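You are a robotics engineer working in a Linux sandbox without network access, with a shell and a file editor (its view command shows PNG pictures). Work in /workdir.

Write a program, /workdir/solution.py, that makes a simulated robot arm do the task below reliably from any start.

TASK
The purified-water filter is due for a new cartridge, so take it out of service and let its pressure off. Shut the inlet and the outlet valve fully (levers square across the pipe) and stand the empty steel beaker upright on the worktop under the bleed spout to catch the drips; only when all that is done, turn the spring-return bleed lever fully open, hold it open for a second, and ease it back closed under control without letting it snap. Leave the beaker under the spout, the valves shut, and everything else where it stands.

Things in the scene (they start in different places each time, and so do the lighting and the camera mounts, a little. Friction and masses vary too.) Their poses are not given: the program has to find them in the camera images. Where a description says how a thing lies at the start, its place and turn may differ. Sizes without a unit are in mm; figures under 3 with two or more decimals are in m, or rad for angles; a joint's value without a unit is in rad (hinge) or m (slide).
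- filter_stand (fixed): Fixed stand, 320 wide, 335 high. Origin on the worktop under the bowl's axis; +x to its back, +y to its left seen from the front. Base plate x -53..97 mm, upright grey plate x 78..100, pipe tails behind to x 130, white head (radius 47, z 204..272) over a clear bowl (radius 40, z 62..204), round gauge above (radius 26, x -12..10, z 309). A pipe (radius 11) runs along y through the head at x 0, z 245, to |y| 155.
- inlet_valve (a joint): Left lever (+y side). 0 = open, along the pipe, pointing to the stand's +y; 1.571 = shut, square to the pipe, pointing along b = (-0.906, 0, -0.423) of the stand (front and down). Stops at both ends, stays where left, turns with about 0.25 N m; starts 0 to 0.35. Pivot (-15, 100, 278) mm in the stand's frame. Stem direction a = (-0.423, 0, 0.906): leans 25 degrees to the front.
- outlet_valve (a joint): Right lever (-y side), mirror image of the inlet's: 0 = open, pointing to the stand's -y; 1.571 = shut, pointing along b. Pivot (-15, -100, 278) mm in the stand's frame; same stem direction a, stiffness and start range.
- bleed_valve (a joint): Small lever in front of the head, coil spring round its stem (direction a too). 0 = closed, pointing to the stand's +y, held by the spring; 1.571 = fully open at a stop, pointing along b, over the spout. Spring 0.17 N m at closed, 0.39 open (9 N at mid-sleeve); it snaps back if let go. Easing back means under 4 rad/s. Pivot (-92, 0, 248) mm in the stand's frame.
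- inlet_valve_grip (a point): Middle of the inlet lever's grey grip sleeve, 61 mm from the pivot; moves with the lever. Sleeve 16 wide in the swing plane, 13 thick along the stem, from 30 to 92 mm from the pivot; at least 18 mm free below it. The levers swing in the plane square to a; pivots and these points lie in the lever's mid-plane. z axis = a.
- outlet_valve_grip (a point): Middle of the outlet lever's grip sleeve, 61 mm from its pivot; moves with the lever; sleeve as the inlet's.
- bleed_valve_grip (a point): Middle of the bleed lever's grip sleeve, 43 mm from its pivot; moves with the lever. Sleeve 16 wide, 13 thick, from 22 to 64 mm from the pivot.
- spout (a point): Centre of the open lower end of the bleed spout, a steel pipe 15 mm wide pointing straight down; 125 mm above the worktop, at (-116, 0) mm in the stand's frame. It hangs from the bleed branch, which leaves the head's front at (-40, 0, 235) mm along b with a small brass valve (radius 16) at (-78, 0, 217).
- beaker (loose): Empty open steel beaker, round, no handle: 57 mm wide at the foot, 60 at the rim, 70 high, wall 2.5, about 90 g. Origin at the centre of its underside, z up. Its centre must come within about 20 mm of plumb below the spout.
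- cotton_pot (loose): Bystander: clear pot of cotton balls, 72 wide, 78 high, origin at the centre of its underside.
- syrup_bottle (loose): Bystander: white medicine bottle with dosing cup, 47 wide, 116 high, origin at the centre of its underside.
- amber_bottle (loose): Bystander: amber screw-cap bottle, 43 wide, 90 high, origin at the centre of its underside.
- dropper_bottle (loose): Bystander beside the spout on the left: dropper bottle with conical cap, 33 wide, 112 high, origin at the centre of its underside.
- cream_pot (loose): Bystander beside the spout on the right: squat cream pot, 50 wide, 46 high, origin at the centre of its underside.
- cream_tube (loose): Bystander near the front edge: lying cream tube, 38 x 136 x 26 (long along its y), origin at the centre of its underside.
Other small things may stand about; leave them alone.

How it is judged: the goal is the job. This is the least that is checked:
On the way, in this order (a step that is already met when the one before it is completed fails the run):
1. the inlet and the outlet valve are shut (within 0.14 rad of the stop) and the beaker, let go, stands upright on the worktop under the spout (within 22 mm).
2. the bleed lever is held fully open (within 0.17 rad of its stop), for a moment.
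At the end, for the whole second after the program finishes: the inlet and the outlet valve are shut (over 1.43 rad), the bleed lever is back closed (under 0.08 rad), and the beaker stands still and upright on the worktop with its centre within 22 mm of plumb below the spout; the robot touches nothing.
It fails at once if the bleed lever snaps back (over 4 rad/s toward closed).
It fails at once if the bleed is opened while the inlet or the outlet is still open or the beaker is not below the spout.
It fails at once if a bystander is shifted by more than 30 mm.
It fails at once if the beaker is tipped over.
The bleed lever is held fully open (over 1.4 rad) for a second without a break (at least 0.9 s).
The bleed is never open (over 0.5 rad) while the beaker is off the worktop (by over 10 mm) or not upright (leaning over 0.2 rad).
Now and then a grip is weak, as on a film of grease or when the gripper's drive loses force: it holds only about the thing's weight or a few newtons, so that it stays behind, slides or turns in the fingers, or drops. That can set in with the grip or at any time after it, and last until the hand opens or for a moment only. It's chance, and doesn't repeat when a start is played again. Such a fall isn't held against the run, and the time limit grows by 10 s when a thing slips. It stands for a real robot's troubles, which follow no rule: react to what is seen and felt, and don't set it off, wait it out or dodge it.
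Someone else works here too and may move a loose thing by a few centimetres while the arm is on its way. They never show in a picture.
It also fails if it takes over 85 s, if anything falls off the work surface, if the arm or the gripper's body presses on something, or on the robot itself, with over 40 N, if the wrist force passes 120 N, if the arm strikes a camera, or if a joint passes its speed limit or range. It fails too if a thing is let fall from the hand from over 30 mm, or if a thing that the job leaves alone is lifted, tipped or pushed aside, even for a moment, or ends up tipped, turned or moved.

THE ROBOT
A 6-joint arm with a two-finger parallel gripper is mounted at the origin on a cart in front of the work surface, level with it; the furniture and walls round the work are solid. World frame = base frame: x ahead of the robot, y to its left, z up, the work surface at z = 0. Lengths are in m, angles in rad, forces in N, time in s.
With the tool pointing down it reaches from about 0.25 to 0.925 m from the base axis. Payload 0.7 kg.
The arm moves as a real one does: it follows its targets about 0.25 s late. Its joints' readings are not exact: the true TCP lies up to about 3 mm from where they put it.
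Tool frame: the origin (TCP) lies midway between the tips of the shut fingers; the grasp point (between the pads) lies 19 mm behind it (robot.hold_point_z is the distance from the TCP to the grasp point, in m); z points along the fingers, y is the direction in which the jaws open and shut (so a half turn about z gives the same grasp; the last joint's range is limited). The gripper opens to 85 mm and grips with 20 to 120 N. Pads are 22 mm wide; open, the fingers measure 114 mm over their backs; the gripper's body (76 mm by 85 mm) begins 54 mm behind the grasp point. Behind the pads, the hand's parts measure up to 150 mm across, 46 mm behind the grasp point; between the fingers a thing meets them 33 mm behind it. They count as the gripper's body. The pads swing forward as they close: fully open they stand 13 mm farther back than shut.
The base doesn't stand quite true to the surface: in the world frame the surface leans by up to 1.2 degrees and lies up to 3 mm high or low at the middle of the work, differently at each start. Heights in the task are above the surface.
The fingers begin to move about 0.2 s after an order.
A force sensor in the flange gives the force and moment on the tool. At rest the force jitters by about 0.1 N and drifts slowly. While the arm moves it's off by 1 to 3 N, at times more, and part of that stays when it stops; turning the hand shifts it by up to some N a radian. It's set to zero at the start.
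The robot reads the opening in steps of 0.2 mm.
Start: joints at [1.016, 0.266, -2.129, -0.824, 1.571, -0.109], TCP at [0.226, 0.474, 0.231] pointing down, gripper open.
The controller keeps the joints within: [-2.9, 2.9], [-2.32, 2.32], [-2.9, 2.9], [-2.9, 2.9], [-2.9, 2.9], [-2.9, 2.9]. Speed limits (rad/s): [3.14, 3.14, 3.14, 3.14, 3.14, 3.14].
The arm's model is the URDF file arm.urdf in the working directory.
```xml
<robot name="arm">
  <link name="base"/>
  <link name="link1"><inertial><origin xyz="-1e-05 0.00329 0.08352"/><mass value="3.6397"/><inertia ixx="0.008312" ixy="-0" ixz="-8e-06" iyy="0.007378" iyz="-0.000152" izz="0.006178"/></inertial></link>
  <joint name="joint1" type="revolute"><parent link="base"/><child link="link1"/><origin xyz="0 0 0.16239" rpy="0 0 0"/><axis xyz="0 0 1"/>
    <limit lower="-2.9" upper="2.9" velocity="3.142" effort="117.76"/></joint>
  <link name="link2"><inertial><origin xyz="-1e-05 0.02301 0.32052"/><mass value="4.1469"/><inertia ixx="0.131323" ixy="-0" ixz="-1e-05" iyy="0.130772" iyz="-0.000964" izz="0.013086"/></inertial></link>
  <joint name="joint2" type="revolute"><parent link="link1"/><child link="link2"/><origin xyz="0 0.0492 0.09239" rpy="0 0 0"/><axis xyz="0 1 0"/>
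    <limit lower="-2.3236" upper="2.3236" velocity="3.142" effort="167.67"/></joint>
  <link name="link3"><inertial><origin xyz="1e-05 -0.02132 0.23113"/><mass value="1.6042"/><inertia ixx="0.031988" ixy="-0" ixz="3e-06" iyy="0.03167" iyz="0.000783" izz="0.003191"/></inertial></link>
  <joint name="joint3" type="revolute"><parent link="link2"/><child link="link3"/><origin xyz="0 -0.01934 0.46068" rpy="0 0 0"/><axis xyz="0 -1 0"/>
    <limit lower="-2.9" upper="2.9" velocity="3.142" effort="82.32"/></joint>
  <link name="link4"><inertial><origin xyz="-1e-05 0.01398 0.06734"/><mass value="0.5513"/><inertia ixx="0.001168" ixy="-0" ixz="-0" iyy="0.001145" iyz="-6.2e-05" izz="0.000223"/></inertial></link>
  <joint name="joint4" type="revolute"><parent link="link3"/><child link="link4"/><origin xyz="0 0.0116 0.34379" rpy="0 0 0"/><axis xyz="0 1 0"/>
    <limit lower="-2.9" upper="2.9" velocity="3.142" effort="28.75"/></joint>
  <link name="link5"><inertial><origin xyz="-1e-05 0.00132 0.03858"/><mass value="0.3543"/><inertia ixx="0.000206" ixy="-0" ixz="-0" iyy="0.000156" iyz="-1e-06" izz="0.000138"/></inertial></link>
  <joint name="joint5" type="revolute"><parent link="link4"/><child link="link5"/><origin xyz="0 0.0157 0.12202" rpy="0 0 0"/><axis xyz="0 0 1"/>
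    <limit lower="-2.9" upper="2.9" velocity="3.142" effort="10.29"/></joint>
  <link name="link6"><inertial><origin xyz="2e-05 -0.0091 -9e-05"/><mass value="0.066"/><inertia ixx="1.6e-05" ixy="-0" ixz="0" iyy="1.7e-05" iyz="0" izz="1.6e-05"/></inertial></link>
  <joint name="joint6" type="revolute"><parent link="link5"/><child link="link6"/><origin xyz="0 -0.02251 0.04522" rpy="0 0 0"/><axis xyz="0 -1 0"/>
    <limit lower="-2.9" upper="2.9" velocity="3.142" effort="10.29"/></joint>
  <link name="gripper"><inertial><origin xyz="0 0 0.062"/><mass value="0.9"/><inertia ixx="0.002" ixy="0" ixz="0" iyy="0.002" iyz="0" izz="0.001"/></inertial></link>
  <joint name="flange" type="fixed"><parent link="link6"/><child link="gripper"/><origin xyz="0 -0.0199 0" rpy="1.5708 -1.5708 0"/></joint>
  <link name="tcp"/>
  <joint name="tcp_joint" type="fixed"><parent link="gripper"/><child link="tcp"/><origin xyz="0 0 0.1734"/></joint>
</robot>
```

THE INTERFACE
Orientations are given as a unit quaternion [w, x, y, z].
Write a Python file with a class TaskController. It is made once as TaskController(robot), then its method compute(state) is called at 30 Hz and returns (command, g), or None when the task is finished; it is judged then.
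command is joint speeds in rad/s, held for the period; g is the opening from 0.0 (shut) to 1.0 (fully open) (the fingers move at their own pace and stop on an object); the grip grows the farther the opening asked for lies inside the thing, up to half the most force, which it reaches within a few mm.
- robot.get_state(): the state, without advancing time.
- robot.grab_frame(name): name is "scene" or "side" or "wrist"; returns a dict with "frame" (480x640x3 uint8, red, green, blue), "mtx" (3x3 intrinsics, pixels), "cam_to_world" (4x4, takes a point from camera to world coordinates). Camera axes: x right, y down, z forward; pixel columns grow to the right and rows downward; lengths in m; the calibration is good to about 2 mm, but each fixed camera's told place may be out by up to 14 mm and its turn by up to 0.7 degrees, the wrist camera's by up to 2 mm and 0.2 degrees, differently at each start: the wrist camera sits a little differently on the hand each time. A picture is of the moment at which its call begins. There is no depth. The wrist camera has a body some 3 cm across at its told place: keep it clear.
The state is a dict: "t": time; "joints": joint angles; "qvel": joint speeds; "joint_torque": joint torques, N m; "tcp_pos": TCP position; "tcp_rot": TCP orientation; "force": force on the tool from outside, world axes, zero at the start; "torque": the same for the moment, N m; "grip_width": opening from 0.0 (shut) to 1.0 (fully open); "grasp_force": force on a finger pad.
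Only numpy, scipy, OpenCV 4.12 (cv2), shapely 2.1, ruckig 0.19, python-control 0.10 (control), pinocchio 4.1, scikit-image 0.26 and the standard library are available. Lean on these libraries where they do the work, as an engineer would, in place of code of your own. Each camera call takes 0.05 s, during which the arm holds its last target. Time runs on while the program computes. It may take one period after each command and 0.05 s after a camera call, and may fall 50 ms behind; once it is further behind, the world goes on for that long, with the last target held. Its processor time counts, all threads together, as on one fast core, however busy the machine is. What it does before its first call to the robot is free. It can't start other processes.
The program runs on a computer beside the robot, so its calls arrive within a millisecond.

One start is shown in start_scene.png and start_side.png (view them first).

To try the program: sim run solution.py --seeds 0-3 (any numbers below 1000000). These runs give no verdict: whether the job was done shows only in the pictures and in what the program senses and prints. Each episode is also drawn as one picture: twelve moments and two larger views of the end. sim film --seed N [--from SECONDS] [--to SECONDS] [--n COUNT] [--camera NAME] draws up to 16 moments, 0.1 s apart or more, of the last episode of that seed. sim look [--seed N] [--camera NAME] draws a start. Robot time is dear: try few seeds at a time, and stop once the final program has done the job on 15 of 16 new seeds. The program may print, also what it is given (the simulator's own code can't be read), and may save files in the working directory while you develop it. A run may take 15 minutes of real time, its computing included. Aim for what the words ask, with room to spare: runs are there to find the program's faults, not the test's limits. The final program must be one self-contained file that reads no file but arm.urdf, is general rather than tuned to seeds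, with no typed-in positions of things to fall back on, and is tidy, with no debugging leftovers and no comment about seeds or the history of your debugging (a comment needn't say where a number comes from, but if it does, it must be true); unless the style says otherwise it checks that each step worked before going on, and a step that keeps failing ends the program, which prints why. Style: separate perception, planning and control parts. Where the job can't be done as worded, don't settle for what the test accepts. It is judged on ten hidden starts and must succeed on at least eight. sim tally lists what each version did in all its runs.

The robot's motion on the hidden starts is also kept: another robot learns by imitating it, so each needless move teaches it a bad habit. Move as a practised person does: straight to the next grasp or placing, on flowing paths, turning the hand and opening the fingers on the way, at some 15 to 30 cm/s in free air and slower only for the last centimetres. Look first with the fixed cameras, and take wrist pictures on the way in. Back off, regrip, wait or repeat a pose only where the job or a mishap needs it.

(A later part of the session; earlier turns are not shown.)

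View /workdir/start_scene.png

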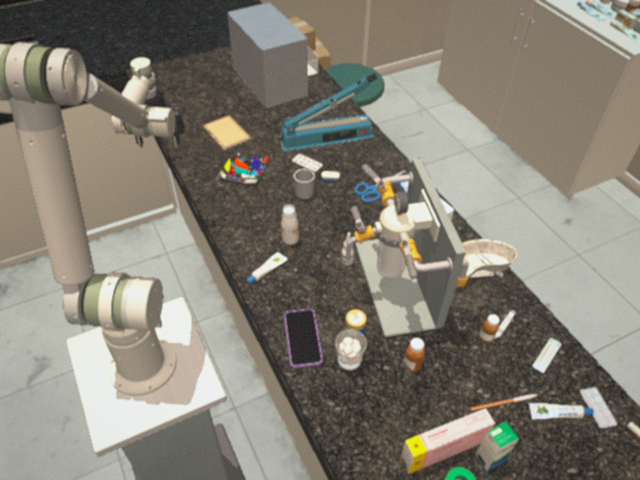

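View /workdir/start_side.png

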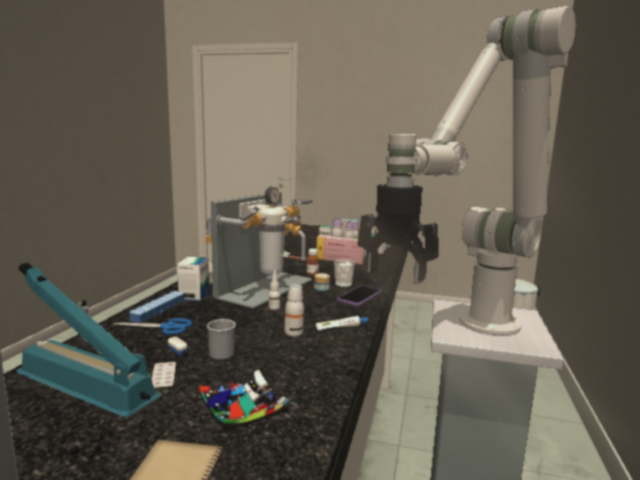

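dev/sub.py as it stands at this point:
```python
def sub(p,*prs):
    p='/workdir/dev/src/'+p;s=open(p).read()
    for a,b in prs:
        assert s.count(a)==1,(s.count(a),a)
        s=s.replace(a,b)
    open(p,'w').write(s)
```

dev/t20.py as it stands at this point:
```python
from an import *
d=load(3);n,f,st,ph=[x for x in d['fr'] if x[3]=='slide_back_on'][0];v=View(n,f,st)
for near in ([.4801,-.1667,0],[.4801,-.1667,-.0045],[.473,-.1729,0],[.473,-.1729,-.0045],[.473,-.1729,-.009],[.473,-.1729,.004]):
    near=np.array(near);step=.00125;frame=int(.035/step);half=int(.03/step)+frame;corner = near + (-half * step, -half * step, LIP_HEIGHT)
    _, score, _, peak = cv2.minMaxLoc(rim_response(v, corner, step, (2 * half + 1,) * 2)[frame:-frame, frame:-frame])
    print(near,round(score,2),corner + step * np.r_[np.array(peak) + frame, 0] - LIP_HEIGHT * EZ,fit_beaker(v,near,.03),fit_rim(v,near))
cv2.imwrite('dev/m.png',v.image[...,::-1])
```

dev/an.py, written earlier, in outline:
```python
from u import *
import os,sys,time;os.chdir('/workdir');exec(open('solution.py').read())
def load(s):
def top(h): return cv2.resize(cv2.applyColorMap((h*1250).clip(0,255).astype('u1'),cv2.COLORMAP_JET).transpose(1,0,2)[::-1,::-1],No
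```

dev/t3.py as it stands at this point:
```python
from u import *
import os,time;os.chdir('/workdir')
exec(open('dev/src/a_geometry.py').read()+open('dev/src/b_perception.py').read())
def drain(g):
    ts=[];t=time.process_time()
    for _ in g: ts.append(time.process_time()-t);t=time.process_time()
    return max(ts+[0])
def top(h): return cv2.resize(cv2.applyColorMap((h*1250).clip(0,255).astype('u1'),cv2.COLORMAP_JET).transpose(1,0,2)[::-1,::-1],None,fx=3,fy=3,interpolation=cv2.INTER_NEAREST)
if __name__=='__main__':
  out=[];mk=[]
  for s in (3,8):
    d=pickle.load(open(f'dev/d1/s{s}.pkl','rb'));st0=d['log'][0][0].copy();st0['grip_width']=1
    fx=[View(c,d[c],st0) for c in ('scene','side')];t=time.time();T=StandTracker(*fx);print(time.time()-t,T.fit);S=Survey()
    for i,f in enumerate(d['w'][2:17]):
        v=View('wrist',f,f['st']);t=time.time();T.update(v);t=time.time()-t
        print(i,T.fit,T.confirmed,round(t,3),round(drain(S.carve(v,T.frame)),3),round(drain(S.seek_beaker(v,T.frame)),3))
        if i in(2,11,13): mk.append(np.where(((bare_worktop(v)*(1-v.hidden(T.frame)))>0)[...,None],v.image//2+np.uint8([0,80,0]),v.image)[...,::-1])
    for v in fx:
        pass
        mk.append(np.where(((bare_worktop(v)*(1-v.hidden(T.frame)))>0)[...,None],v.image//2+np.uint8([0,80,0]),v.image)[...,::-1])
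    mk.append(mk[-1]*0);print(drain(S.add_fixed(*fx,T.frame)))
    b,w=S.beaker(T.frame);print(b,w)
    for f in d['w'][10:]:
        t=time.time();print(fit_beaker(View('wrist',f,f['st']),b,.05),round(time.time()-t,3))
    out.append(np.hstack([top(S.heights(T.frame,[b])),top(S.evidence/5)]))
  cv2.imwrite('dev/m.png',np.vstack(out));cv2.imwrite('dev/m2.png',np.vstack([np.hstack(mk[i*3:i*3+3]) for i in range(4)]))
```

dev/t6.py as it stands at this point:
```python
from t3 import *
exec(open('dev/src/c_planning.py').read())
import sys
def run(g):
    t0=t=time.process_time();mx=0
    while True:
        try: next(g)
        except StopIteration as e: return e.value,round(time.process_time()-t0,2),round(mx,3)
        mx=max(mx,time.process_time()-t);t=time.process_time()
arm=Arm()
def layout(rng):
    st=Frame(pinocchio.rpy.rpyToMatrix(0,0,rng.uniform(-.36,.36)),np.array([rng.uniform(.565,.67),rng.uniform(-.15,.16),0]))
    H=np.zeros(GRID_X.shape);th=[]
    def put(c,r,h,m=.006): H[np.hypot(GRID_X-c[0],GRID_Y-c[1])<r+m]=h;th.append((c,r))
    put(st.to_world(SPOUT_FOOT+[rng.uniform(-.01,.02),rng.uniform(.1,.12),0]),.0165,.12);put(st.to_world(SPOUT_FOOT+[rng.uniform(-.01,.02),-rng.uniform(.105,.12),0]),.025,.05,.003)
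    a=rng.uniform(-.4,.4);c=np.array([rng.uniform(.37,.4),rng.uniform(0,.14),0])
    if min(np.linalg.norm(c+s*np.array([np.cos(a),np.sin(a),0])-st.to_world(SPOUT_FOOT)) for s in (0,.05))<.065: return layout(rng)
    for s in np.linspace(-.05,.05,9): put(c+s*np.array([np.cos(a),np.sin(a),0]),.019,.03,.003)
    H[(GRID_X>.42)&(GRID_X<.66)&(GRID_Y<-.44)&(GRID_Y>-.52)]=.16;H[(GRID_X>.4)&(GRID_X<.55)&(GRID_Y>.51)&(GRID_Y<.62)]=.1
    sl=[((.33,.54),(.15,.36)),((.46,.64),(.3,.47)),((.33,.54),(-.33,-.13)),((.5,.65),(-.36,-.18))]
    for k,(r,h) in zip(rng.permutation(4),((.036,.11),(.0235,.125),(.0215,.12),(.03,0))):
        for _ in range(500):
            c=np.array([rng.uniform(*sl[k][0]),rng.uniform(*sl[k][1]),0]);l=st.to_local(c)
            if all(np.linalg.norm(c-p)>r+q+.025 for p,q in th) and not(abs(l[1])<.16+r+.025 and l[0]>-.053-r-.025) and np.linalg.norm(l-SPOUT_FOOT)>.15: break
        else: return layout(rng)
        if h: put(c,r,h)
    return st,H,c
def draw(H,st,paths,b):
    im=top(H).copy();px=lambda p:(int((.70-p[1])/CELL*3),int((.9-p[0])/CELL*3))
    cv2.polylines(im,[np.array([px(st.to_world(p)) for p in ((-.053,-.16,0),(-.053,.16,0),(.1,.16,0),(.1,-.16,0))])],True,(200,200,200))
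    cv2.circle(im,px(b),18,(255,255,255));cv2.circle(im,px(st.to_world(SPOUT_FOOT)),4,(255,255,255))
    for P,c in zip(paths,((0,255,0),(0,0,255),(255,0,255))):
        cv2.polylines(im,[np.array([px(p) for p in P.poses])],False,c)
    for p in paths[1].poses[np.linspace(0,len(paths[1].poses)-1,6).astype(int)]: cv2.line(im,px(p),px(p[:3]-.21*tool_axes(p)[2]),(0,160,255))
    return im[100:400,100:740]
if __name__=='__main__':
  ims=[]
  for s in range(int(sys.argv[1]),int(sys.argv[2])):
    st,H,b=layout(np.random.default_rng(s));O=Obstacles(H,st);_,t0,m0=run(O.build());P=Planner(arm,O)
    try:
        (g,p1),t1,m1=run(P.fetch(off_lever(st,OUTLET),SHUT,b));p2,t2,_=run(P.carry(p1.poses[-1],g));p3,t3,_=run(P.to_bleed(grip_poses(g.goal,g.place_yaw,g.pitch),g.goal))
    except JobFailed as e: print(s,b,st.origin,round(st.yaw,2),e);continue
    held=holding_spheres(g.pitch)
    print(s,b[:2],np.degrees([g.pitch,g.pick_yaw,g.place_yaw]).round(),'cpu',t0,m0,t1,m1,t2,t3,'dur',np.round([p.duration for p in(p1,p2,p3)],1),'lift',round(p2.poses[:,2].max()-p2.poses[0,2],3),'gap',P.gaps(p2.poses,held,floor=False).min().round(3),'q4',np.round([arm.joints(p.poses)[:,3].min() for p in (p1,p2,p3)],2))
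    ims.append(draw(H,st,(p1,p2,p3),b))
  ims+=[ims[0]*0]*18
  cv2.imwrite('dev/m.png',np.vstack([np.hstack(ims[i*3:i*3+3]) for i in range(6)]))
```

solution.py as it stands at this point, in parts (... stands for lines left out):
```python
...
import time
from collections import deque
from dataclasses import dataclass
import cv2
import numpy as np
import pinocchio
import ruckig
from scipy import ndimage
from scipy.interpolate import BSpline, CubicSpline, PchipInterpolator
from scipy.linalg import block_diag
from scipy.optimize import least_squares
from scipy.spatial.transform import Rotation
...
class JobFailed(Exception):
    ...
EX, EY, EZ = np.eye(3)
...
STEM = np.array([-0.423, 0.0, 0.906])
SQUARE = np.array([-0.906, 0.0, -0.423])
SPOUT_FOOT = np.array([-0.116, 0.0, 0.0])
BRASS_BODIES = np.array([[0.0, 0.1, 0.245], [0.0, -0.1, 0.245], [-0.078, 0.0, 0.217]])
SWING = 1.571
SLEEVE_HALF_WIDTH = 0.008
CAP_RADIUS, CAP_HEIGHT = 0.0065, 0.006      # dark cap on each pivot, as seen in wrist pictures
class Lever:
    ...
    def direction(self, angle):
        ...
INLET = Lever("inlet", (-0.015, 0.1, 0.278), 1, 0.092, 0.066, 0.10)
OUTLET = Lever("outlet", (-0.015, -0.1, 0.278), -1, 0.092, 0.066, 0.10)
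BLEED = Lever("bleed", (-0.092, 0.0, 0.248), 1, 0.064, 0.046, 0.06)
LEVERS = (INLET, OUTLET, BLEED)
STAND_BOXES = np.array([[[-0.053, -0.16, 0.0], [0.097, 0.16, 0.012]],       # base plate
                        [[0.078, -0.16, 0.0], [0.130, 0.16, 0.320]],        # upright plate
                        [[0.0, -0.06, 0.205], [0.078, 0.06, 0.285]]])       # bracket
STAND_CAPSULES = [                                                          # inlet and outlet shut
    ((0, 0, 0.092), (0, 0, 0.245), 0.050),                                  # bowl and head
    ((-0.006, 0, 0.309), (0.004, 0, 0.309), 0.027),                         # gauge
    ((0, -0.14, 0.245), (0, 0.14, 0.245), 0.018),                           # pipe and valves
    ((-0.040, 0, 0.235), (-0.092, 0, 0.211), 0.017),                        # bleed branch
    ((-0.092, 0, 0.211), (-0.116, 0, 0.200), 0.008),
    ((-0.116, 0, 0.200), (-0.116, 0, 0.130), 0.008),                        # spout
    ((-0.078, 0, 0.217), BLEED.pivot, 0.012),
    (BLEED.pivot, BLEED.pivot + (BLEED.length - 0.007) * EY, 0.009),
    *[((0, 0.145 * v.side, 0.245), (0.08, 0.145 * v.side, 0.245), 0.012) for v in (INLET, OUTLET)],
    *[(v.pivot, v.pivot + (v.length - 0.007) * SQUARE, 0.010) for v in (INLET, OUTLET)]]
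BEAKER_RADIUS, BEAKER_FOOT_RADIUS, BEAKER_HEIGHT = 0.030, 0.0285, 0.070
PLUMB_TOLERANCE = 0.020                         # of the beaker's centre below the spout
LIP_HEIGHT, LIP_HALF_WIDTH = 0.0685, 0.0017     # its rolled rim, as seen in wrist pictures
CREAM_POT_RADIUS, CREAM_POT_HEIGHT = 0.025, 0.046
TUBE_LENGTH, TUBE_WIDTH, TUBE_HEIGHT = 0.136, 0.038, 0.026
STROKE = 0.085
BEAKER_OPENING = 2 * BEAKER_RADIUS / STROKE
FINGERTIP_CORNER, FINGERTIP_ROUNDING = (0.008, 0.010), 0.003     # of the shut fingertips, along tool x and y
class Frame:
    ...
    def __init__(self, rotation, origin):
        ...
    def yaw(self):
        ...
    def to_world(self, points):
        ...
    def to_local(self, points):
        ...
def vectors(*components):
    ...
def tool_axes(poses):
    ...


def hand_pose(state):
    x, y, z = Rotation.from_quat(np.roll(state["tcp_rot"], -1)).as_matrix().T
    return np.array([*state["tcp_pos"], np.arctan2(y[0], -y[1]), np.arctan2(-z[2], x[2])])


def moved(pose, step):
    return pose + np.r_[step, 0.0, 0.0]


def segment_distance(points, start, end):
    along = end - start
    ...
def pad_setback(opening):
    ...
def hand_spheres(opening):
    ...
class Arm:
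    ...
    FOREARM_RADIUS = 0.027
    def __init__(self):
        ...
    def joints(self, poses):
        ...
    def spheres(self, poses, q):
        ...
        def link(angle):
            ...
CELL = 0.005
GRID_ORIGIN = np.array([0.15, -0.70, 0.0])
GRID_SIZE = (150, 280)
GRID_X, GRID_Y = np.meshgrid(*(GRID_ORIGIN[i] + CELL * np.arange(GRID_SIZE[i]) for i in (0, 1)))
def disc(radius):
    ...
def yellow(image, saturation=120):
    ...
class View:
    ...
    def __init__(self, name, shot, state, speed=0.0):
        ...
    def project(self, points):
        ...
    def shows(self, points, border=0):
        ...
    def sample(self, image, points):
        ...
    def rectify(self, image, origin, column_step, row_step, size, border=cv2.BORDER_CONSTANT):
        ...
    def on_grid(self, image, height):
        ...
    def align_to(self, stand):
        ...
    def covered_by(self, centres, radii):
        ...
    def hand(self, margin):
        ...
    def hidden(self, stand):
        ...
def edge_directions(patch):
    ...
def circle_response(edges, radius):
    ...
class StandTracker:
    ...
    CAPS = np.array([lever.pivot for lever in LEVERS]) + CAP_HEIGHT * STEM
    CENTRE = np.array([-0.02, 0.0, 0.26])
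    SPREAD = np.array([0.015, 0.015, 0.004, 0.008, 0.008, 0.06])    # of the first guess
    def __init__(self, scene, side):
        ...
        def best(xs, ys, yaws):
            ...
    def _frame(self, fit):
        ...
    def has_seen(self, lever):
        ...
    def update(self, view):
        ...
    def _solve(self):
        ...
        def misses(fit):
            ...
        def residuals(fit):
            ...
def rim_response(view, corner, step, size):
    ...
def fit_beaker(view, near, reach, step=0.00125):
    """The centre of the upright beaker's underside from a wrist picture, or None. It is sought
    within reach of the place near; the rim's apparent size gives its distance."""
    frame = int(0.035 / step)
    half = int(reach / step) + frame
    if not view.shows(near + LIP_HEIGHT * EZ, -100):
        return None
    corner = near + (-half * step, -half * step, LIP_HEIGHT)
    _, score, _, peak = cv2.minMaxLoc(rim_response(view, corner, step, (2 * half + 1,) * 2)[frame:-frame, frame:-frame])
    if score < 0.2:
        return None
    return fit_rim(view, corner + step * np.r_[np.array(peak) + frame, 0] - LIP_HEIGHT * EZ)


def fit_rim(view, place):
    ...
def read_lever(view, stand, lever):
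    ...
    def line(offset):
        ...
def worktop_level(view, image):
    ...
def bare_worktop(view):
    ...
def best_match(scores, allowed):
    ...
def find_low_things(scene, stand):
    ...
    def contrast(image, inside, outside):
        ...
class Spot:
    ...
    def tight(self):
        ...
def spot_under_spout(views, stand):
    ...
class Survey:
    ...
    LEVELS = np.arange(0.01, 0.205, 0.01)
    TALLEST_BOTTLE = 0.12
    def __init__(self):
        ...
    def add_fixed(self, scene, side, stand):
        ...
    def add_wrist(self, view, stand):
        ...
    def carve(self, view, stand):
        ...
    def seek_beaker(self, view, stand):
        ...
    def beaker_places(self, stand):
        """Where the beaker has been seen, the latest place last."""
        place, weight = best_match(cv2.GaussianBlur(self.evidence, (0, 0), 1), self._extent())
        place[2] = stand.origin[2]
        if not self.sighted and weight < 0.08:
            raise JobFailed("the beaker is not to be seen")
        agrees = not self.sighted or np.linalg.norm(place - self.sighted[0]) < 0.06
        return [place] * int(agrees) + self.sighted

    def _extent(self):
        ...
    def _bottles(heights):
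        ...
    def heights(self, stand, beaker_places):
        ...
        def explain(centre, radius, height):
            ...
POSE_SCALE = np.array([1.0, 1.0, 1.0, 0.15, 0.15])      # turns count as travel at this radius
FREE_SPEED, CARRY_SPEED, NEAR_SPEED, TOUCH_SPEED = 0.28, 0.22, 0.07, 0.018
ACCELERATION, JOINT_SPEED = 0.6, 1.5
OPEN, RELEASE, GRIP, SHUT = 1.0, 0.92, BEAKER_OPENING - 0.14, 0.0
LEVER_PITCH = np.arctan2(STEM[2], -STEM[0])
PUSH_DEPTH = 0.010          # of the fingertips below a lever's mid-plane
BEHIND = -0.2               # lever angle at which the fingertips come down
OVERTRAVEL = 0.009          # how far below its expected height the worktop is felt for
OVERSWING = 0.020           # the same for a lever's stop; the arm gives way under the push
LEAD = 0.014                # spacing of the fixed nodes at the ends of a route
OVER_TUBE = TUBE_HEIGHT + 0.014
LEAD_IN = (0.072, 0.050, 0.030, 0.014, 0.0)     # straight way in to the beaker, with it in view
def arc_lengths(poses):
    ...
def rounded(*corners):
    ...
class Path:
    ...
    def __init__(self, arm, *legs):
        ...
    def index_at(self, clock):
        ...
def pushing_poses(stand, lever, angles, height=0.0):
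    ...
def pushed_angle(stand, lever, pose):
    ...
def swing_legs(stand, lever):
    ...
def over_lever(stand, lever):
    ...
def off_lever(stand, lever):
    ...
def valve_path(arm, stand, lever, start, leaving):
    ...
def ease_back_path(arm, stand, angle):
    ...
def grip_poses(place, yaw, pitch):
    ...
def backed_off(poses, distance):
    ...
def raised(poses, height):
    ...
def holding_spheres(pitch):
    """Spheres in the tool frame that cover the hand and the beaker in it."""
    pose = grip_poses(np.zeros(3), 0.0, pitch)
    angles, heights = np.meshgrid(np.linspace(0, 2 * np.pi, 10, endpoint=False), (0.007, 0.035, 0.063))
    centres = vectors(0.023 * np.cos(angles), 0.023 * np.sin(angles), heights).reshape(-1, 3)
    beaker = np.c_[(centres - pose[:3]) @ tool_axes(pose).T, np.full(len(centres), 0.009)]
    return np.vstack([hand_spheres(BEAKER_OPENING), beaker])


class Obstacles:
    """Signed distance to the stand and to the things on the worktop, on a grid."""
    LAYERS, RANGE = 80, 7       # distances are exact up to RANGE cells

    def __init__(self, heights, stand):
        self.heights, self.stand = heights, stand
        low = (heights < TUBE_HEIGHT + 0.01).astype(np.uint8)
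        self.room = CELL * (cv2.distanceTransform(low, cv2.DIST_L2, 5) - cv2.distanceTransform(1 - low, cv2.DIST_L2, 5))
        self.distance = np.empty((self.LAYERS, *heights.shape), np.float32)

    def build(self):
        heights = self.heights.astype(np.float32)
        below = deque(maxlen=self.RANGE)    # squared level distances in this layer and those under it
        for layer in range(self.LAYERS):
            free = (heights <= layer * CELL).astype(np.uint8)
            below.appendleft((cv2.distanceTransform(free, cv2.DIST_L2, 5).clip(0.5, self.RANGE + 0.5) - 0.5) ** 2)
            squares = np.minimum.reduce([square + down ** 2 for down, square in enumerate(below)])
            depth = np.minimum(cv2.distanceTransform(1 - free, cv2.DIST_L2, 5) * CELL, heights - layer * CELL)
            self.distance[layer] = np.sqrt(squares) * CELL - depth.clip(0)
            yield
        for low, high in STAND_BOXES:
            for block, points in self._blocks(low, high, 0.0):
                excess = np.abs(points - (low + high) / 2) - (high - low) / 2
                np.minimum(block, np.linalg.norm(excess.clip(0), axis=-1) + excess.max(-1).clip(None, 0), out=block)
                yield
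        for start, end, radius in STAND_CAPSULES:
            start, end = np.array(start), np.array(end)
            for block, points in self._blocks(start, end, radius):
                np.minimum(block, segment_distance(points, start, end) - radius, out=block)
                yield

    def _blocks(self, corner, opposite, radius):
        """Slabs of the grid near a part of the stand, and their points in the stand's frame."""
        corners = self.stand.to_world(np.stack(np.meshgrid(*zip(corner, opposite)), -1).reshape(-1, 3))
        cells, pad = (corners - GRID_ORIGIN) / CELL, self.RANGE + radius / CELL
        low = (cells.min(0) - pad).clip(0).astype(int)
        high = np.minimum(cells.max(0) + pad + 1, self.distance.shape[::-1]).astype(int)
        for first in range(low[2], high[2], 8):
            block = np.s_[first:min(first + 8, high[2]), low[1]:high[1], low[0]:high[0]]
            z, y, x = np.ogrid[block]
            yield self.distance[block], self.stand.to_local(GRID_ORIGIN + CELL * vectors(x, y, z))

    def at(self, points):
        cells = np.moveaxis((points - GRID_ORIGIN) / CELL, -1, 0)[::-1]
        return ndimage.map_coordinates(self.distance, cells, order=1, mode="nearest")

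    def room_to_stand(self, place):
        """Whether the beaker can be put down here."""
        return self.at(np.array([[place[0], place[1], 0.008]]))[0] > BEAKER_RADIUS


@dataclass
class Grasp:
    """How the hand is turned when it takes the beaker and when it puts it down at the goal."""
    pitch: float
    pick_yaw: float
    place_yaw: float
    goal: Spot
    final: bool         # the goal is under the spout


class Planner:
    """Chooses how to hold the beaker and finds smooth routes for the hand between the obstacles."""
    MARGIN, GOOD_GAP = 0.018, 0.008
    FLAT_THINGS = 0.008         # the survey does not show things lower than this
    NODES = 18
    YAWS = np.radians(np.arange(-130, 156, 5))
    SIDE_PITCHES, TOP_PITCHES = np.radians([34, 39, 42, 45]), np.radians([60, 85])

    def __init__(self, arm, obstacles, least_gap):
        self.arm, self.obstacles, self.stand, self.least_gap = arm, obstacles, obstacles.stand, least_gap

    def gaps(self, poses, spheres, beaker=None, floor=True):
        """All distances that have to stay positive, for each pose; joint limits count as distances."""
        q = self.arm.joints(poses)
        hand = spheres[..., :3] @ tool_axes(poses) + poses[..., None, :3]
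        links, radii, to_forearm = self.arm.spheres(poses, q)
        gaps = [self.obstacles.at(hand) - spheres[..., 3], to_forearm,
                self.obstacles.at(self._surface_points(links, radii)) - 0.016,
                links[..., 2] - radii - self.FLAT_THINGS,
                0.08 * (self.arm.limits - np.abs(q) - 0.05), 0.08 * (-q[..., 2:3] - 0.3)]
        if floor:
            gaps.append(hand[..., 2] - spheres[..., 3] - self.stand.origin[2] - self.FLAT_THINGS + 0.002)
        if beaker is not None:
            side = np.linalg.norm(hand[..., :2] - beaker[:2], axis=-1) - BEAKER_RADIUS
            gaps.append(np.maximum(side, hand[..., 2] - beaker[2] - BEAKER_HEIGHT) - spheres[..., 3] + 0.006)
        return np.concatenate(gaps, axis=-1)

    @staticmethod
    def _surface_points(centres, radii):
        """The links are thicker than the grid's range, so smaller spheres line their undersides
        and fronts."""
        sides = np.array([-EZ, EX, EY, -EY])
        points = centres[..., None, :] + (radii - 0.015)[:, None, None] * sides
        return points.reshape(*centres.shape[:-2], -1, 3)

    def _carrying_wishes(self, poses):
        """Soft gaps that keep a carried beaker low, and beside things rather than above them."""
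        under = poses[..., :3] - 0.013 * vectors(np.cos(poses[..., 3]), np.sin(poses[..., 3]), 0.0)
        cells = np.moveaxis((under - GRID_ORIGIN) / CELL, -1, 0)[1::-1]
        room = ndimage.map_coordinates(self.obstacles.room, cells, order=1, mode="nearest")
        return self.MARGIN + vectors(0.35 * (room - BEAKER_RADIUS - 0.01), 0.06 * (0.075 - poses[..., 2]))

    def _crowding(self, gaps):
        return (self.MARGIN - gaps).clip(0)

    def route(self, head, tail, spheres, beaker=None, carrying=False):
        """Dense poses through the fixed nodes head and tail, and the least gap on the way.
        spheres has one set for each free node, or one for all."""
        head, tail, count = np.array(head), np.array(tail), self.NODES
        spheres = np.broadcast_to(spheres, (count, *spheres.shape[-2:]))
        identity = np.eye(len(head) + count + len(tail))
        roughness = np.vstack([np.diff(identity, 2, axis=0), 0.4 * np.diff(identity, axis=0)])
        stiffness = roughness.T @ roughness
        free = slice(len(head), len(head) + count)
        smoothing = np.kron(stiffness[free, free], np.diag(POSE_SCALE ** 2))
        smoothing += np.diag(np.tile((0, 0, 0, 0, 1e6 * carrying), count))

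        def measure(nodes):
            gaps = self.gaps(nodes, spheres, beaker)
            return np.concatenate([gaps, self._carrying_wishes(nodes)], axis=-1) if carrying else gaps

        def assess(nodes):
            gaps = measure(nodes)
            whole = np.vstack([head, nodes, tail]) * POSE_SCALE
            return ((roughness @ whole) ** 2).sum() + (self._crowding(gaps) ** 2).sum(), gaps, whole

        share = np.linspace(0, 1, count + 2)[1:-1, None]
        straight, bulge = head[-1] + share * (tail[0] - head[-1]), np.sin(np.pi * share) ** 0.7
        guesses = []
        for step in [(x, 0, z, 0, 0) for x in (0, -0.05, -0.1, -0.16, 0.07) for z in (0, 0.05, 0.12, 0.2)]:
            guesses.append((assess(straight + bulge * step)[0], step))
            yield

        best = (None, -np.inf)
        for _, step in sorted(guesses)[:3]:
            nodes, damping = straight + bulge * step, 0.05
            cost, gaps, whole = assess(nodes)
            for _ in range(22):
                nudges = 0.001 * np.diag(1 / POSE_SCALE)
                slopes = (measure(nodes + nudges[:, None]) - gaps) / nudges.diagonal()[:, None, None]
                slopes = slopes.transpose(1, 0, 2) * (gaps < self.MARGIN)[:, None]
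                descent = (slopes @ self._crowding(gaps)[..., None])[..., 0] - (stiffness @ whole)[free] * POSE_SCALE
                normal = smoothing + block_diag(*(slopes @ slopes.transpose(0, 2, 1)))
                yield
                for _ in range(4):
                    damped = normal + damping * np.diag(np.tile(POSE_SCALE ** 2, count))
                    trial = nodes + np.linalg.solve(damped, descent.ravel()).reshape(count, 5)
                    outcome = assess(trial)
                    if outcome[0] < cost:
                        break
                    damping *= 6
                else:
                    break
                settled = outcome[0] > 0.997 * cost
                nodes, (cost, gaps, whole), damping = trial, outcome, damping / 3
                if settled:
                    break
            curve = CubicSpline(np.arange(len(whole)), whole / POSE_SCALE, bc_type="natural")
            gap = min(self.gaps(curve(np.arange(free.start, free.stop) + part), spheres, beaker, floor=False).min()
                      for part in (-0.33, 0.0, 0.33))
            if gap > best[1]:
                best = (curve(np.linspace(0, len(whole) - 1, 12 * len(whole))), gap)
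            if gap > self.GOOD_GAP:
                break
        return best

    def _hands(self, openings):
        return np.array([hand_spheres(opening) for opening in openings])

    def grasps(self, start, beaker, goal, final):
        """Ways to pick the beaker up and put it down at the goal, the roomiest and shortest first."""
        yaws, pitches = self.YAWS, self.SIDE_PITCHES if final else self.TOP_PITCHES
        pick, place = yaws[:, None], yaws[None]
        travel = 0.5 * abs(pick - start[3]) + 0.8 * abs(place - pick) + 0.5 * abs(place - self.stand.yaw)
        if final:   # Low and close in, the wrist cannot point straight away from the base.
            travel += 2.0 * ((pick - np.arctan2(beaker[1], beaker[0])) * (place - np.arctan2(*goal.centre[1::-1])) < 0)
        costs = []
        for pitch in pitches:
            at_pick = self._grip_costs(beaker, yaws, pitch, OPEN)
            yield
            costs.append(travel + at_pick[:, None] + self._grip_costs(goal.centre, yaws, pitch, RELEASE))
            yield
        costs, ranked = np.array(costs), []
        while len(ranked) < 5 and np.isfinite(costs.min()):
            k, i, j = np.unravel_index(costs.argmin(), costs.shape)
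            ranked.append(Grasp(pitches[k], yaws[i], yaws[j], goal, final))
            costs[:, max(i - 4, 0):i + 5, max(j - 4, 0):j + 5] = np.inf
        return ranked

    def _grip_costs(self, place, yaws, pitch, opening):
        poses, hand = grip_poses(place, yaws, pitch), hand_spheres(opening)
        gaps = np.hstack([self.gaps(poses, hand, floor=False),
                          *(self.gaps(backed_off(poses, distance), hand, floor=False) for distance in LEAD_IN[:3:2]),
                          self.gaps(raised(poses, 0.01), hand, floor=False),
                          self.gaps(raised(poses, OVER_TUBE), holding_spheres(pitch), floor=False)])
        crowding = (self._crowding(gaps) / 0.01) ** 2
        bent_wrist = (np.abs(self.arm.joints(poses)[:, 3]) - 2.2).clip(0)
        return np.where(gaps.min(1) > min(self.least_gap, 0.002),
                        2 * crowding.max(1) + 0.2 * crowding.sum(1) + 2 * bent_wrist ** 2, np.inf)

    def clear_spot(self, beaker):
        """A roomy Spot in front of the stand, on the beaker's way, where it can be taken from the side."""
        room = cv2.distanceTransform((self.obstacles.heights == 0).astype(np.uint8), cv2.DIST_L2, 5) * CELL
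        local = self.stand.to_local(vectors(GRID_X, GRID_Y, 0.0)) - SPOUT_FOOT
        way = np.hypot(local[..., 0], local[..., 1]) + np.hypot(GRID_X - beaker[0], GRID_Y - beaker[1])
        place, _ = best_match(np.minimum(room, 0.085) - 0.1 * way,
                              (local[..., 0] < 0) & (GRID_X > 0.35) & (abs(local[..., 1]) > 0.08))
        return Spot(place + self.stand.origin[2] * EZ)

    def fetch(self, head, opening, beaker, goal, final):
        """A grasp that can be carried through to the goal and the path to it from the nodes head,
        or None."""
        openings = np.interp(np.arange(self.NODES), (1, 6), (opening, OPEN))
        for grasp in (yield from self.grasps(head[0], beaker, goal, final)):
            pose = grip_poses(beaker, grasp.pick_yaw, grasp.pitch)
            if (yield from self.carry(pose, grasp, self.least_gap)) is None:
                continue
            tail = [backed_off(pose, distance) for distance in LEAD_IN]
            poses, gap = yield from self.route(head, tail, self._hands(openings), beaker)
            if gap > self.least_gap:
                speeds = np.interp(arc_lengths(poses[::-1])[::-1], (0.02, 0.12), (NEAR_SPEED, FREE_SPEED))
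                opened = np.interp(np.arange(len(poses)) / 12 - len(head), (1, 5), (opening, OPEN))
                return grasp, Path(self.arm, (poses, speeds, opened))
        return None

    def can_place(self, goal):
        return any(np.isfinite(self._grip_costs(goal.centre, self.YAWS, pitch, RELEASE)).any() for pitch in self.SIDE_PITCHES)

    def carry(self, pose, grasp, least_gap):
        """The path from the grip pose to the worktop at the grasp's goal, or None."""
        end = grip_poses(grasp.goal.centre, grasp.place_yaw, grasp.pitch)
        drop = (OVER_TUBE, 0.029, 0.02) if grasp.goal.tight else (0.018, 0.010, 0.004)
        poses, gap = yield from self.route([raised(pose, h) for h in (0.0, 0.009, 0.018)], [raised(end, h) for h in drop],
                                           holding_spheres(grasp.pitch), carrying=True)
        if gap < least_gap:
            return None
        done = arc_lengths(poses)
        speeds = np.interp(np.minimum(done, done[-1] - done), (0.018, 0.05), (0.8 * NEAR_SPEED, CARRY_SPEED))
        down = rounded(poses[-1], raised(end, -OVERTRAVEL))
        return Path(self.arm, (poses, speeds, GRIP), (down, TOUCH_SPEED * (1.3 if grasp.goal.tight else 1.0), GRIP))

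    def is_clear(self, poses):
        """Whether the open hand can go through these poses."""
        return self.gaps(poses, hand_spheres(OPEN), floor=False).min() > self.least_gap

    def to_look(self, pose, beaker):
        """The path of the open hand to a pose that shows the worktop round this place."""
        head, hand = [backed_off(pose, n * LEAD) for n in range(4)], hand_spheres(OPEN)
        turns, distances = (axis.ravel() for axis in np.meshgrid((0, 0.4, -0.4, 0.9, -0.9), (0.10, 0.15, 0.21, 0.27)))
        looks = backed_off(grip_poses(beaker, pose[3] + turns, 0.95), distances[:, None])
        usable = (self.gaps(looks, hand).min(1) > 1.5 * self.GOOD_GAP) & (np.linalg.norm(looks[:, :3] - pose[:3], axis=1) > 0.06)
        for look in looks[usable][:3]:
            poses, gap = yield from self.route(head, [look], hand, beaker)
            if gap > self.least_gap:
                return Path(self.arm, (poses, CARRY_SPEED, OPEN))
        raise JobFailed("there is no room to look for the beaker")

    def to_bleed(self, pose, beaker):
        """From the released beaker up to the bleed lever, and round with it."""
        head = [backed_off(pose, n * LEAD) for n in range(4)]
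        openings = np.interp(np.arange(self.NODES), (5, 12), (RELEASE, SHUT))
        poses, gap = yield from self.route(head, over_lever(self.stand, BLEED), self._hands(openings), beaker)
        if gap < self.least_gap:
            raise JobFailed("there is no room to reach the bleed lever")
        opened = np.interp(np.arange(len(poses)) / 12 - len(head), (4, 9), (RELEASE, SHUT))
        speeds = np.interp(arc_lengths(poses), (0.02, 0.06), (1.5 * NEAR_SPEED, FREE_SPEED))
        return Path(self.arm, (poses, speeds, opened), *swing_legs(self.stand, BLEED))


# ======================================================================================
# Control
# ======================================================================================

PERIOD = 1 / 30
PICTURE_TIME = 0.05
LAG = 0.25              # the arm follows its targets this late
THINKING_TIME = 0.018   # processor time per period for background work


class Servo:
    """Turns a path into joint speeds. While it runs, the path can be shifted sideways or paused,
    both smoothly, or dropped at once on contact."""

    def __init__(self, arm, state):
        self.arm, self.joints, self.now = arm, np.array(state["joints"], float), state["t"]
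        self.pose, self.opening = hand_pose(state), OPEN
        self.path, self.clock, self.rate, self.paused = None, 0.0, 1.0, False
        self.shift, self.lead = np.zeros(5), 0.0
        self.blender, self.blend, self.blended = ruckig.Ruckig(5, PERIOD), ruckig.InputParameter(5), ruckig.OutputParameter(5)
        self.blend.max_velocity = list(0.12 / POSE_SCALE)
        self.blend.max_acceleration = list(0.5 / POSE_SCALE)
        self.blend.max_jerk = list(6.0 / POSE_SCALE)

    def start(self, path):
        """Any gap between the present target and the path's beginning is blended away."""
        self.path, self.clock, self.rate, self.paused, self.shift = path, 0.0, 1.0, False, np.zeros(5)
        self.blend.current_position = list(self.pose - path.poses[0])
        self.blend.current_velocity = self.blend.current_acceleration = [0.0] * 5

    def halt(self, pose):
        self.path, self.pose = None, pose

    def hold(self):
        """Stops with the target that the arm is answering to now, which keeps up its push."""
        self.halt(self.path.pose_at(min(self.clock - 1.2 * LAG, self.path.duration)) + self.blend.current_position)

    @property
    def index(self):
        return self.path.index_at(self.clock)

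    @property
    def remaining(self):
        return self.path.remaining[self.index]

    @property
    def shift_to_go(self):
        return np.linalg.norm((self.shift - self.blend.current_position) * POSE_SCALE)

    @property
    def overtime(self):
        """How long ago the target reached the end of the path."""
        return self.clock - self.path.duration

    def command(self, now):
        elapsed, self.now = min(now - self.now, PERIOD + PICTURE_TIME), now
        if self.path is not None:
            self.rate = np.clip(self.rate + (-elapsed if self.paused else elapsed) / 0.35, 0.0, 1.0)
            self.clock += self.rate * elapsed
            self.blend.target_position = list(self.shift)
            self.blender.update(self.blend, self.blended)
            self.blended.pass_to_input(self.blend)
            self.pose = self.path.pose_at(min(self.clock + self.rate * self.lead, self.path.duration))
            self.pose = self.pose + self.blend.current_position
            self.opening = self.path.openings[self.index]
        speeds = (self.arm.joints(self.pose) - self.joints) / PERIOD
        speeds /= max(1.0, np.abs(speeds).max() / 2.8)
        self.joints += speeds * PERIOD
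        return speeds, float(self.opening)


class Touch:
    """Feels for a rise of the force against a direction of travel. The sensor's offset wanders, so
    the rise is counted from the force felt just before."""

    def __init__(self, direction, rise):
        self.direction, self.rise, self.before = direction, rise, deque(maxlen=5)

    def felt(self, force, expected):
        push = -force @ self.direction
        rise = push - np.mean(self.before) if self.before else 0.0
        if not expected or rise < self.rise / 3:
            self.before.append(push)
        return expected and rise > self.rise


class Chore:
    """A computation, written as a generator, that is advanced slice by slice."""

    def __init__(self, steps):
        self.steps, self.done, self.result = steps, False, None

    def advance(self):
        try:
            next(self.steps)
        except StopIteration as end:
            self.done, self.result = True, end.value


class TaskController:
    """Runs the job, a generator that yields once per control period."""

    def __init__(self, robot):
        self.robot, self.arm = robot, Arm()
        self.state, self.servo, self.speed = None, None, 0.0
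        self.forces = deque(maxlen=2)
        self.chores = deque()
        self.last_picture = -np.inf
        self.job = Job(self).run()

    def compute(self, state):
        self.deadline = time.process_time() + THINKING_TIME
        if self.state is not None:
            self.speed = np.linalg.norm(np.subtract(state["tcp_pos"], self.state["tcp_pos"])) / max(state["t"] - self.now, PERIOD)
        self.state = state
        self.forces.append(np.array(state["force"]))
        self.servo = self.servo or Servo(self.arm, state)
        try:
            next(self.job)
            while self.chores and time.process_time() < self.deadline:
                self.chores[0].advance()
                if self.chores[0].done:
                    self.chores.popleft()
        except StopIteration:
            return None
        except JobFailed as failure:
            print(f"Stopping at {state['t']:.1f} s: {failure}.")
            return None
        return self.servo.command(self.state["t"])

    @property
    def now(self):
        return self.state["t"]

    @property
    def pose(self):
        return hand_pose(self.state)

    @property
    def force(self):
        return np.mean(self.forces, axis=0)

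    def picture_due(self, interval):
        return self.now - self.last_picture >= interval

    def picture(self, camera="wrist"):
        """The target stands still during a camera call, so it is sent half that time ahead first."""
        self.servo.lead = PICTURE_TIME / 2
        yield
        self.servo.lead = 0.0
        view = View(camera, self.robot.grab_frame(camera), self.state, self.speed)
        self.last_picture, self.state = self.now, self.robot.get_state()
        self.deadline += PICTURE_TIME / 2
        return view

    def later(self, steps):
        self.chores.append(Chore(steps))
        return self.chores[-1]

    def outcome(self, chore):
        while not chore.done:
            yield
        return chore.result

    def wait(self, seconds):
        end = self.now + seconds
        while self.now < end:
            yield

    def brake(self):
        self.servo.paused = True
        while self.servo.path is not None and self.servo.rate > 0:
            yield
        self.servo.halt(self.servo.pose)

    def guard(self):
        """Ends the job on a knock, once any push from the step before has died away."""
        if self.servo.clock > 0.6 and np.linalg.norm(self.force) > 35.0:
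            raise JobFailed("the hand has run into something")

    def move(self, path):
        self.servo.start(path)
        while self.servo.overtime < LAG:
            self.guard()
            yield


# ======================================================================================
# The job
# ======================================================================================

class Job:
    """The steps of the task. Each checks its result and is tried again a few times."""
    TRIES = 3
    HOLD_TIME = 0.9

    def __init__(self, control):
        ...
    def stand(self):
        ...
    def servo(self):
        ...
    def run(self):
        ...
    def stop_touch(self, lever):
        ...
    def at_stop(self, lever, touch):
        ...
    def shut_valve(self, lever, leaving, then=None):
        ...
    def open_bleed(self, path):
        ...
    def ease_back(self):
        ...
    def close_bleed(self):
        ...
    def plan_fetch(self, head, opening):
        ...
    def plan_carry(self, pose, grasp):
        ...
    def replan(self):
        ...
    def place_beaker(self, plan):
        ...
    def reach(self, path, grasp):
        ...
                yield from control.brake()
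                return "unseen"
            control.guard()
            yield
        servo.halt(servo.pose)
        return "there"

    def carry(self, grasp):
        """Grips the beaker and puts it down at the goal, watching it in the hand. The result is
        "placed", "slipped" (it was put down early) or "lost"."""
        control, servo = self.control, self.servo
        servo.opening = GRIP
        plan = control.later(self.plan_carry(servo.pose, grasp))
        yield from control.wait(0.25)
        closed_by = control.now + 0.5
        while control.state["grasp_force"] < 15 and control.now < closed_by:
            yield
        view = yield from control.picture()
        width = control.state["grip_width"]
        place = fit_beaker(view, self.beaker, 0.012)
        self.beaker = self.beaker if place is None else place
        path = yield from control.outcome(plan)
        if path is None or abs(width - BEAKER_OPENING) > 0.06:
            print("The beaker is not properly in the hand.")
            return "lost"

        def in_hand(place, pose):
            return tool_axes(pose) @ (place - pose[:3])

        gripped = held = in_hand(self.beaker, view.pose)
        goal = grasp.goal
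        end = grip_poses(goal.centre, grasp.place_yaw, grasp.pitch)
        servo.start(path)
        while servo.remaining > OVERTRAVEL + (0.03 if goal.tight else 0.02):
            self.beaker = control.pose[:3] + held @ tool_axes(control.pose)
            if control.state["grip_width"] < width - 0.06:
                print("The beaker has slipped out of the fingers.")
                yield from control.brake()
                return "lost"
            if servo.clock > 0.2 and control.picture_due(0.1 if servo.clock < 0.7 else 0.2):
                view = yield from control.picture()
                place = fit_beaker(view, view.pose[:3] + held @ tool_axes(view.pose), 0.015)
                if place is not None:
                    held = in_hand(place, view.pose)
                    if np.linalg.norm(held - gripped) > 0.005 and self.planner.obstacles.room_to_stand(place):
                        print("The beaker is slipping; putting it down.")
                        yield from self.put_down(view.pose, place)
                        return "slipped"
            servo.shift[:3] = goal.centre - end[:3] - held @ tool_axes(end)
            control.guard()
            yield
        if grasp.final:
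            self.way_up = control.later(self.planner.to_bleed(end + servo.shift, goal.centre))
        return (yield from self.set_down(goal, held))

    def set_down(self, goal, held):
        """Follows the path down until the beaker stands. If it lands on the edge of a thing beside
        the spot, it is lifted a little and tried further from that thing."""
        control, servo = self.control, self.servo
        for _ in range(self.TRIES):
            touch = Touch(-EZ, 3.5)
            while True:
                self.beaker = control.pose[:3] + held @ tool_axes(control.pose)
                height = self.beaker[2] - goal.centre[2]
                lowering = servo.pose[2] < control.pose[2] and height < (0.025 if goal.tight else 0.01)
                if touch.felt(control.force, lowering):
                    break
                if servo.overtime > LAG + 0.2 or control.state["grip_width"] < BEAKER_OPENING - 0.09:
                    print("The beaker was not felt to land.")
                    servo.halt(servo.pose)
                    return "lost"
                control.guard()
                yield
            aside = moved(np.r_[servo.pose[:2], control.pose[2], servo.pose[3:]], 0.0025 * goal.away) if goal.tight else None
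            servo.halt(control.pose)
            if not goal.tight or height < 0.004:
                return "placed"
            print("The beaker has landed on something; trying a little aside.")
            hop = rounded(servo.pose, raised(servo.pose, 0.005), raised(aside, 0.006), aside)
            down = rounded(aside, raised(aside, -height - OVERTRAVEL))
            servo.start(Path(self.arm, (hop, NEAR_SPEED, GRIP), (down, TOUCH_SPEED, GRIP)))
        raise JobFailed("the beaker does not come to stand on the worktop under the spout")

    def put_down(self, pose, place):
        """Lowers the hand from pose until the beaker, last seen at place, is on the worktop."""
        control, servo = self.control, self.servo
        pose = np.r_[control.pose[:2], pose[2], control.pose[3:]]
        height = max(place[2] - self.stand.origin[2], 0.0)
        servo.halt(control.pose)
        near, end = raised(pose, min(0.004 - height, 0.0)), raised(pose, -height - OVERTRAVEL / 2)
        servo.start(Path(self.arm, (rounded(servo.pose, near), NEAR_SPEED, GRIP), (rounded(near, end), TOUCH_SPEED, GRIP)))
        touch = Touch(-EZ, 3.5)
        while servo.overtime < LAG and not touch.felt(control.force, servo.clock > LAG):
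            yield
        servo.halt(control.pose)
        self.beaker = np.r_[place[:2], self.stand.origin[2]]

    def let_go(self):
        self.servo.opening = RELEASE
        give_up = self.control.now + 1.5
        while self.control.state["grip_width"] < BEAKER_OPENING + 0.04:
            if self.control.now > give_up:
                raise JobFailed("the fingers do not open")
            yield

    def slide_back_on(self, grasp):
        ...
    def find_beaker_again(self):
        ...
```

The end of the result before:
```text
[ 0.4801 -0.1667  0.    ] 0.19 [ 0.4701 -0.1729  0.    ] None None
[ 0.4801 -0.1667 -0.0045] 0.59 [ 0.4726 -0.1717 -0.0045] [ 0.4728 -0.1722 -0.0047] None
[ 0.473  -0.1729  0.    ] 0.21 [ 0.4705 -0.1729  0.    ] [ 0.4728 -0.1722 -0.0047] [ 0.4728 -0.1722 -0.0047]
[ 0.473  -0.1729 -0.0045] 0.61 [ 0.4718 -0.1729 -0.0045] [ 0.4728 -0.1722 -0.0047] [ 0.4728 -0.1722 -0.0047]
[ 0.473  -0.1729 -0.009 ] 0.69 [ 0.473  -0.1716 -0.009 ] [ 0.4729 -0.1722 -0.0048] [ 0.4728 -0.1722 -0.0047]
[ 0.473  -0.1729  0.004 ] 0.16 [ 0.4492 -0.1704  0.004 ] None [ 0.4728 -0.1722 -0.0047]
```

```bash
cd /workdir/dev; python3 - <<'E'
from sub import sub
sub('b_perception.py',
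('''    corner = near + (-half * step, -half * step, LIP_HEIGHT)
    _, score, _, peak = cv2.minMaxLoc(rim_response(view, corner, step, (2 * half + 1,) * 2)[frame:-frame, frame:-frame])
    if score < 0.2:
        return None
    return fit_rim(view, corner + step * np.r_[np.array(peak) + frame, 0] - LIP_HEIGHT * EZ)
''','''    close = view.camera.origin[2] - near[2] < 0.27      # then the rim's size changes quickly with its height
    for lower in (0.0, 0.007, -0.007, 0.014) if close else (0.0,):
        corner = near + (-half * step, -half * step, LIP_HEIGHT - lower)
        response = rim_response(view, corner, step, (2 * half + 1,) * 2)[frame:-frame, frame:-frame]
        _, score, _, peak = cv2.minMaxLoc(response)
        if score > 0.2:
            place = fit_rim(view, corner + step * np.r_[np.array(peak) + frame, 0] - LIP_HEIGHT * EZ)
            if place is not None:
                return place
    return None
'''),
('''        """Where the beaker has been seen, the latest place last."""
''','''        """Where the beaker has been seen, the latest place last. Sightings that stray from the
        others are of some other ring."""
'''),
('''        if not self.sighted and weight < 0.08:
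            raise JobFailed("the beaker is not to be seen")
        agrees = not self.sighted or np.linalg.norm(place - self.sighted[0]) < 0.06
        return [place] * int(agrees) + self.sighted
''','''        places, votes = np.array([place, *self.sighted]), np.r_[10 * weight, np.ones(len(self.sighted))]
        agree = np.linalg.norm(places[:, None] - places, axis=-1) < 0.055
        support = agree @ votes
        if support.max() < 0.8:
            raise JobFailed("the beaker is not to be seen")
        return list(places[agree[support.argmax()]])
'''))
sub('c_planning.py',
('''
    def room_to_stand(self, place):
        """Whether the beaker can be put down here."""
        return self.at(np.array([[place[0], place[1], 0.008]]))[0] > BEAKER_RADIUS
''',''),
('''    def to_look(self, pose, beaker):''','''    def can_lower(self, pose, height):
        """Whether the hand with the beaker can go straight down from this pose by this height."""
        poses = pose - np.outer(np.linspace(0, height, 8), np.r_[EZ, 0, 0])
        return self.gaps(poses, holding_spheres(pose[4]), floor=False).min() > 0

    def to_look(self, pose, beaker):'''))
s=open('src/e_job.py').read()
a=s.index('    def carry(self, grasp):');b=s.index('    def set_down(')
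s=s[:a]+'''    def carry(self, grasp):
        """Grips the beaker and puts it down at the goal, feeling and watching it in the hand. The
        result is "placed", "slipped" (it stands between the fingers, short of the goal) or "lost"."""
        control, servo = self.control, self.servo
        servo.opening = GRIP
        plan = control.later(self.plan_carry(servo.pose, grasp))
        yield from control.wait(0.25)
        closed_by = control.now + 0.5
        while control.state["grasp_force"] < 1.5 * self.FIRM_GRIP and control.now < closed_by:
            yield
        view = yield from control.picture()
        width = control.state["grip_width"]
        place = fit_beaker(view, self.beaker, 0.012)
        self.beaker = self.beaker if place is None else place
        path = yield from control.outcome(plan)
        if path is None or abs(width - BEAKER_OPENING) > 0.06:
            print("The beaker is not properly in the hand.")
            return "lost"

        gripped = held = in_hand(self.beaker, view.pose)
        goal, unseen = grasp.goal, 0
        end = grip_poses(goal.centre, grasp.place_yaw, grasp.pitch)
        servo.start(path)
        while servo.remaining > OVERTRAVEL + (0.03 if goal.tight else 0.02):
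            if servo.clock > 0.2 and control.picture_due(0.1 if servo.clock < 0.7 else 0.2):
                view = yield from control.picture()
                place = fit_beaker(view, in_world(held, view.pose), 0.015)
                held, unseen = (held, unseen + 1) if place is None else (in_hand(place, view.pose), 0)
            self.beaker = in_world(held, control.pose)
            if control.state["grip_width"] < width - 0.06:
                print("The beaker has slipped out of the fingers.")
                yield from control.brake()
                return "lost"
            if np.linalg.norm(held - gripped) > 0.005 or unseen > 2 or control.state["grasp_force"] < self.FIRM_GRIP:
                if (yield from self.put_down(held)):
                    return "slipped"
            servo.shift[:3] = goal.centre - in_world(held, end)
            control.guard()
            yield
        if grasp.final:
            self.way_up = control.later(self.planner.to_bleed(end + servo.shift, goal.centre))
        return (yield from self.set_down(goal, held))

'''+s[b:]
a=s.index('    def put_down(');b=s.index('    def let_go(')
s=s[:a]+'''    def put_down(self, held):
        """Lowers a slipping beaker to the worktop where the arm is heading. Returns False, and
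        leaves the arm on its way, if there is no room for that yet."""
        control, servo = self.control, self.servo
        pose = np.r_[servo.pose[:2], min(servo.pose[2], control.pose[2]), servo.pose[3:]]
        place = in_world(held, pose)
        height = max(place[2] - self.stand.origin[2], 0.0)
        if not self.planner.can_lower(pose, height):
            return False
        print("The grip on the beaker is weak; putting it down to grip it anew.")
        servo.halt(pose)
        if servo.clock > 0:
            near, end = raised(pose, min(0.008 - height, 0.0)), raised(pose, -height - OVERTRAVEL)
            servo.start(Path(self.arm, (rounded(pose, near), 2 * NEAR_SPEED, GRIP),
                             (rounded(near, end), 1.3 * TOUCH_SPEED, GRIP)))
            touch = Touch(-EZ, 3.5)
            while servo.overtime < LAG and not touch.felt(control.force, servo.clock > LAG):
                yield
            servo.halt(control.pose)
        self.beaker = np.r_[place[:2], self.stand.origin[2]]
        return True

'''+s[b:]
s=s.replace("self.beaker = control.pose[:3] + held @ tool_axes(control.pose)","self.beaker = in_world(held, control.pose)")
s=s.replace("    HOLD_TIME = 0.9\n","    HOLD_TIME = 0.9\n    FIRM_GRIP = 15.0    # least force on a pad, N\n")
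open('src/e_job.py','w').write(s)
sub('a_geometry.py',('''def moved(pose, step):''','''def in_hand(point, pose):
    return tool_axes(pose) @ (point - pose[:3])


def in_world(point, pose):
    return pose[:3] + point @ tool_axes(pose)


def moved(pose, step):'''))
E
cd ..; cat dev/src/[a-e]_*.py > solution.py; cd dev; python3 t20.py; cat > t21.py <<'E'
from an import *
for s in sys.argv[1:]:
    d=load(s);lg=d['log'];T=np.array([l['st']['t'] for l in lg]);c=[l for l in lg if l['phase']=='carry']
    e=[e for e in d['ev'] if e[2]==.015];gf=np.array([l['st']['grasp_force'] for l in c])
    h=np.array([in_hand(x[3],x[4]) for x in e if x[3] is not None])
    print(s,''.join('x' if x[3] is None else '.' for x in e),(np.linalg.norm(h-h[0],axis=1).max()*1000).round(1),gf[12:20].round(),gf[22:-10].min().round())
E
python3 t21.py 0 1 2 3 4 5 6 7 11 13 25
```

```text
[ 0.4801 -0.1667  0.    ] 0.19 [ 0.4701 -0.1729  0.    ] [ 0.4728 -0.1722 -0.0047] None
[ 0.4801 -0.1667 -0.0045] 0.59 [ 0.4726 -0.1717 -0.0045] [ 0.4728 -0.1722 -0.0047] None
[ 0.473  -0.1729  0.    ] 0.21 [ 0.4705 -0.1729  0.    ] [ 0.4728 -0.1722 -0.0047] [ 0.4728 -0.1722 -0.0047]
[ 0.473  -0.1729 -0.0045] 0.61 [ 0.4718 -0.1729 -0.0045] [ 0.4728 -0.1722 -0.0047] [ 0.4728 -0.1722 -0.0047]
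[ 0.473  -0.1729 -0.009 ] 0.69 [ 0.473  -0.1716 -0.009 ] [ 0.4729 -0.1722 -0.0048] [ 0.4728 -0.1722 -0.0047]
[ 0.473  -0.1729  0.004 ] 0.16 [ 0.4492 -0.1704  0.004 ] [ 0.4728 -0.1722 -0.0046] [ 0.4728 -0.1722 -0.0047]
0 ........ 0.4 [35. 64. 64. 64. 57. 67. 67. 67.] 67.0
1 ........ 0.6 [ 2. 65. 65. 65. 65. 65. 65. 65.] 65.0
2 ......... 1.2 [35. 64. 64. 64. 64. 64. 64. 64.] 64.0
3 ........... 8.8 [44. 63. 63. 64. 64. 64. 64. 63.] 0.0
4 ........ 2.4 [13. 64. 64. 64. 64. 64. 64. 64.] 64.0
5 ........... 3.2 [ 0. 66. 66. 66. 66. 66. 66. 66.] 66.0
6 ............... 0.8 [42. 63. 63. 63. 63. 63. 63. 63.] 64.0
7 ........ 2.1 [ 9. 64. 64. 64. 64. 64. 64. 64.] 64.0
11 ............ 3.5 [ 0. 64. 64. 64. 64. 64. 64. 64.] 64.0
13 ................. 0.9 [46. 64. 64. 64. 64. 64. 64. 64.] 64.0
25 ........... 1.0 [19. 64. 64. 64. 64. 64. 64. 64.] 64.0
```

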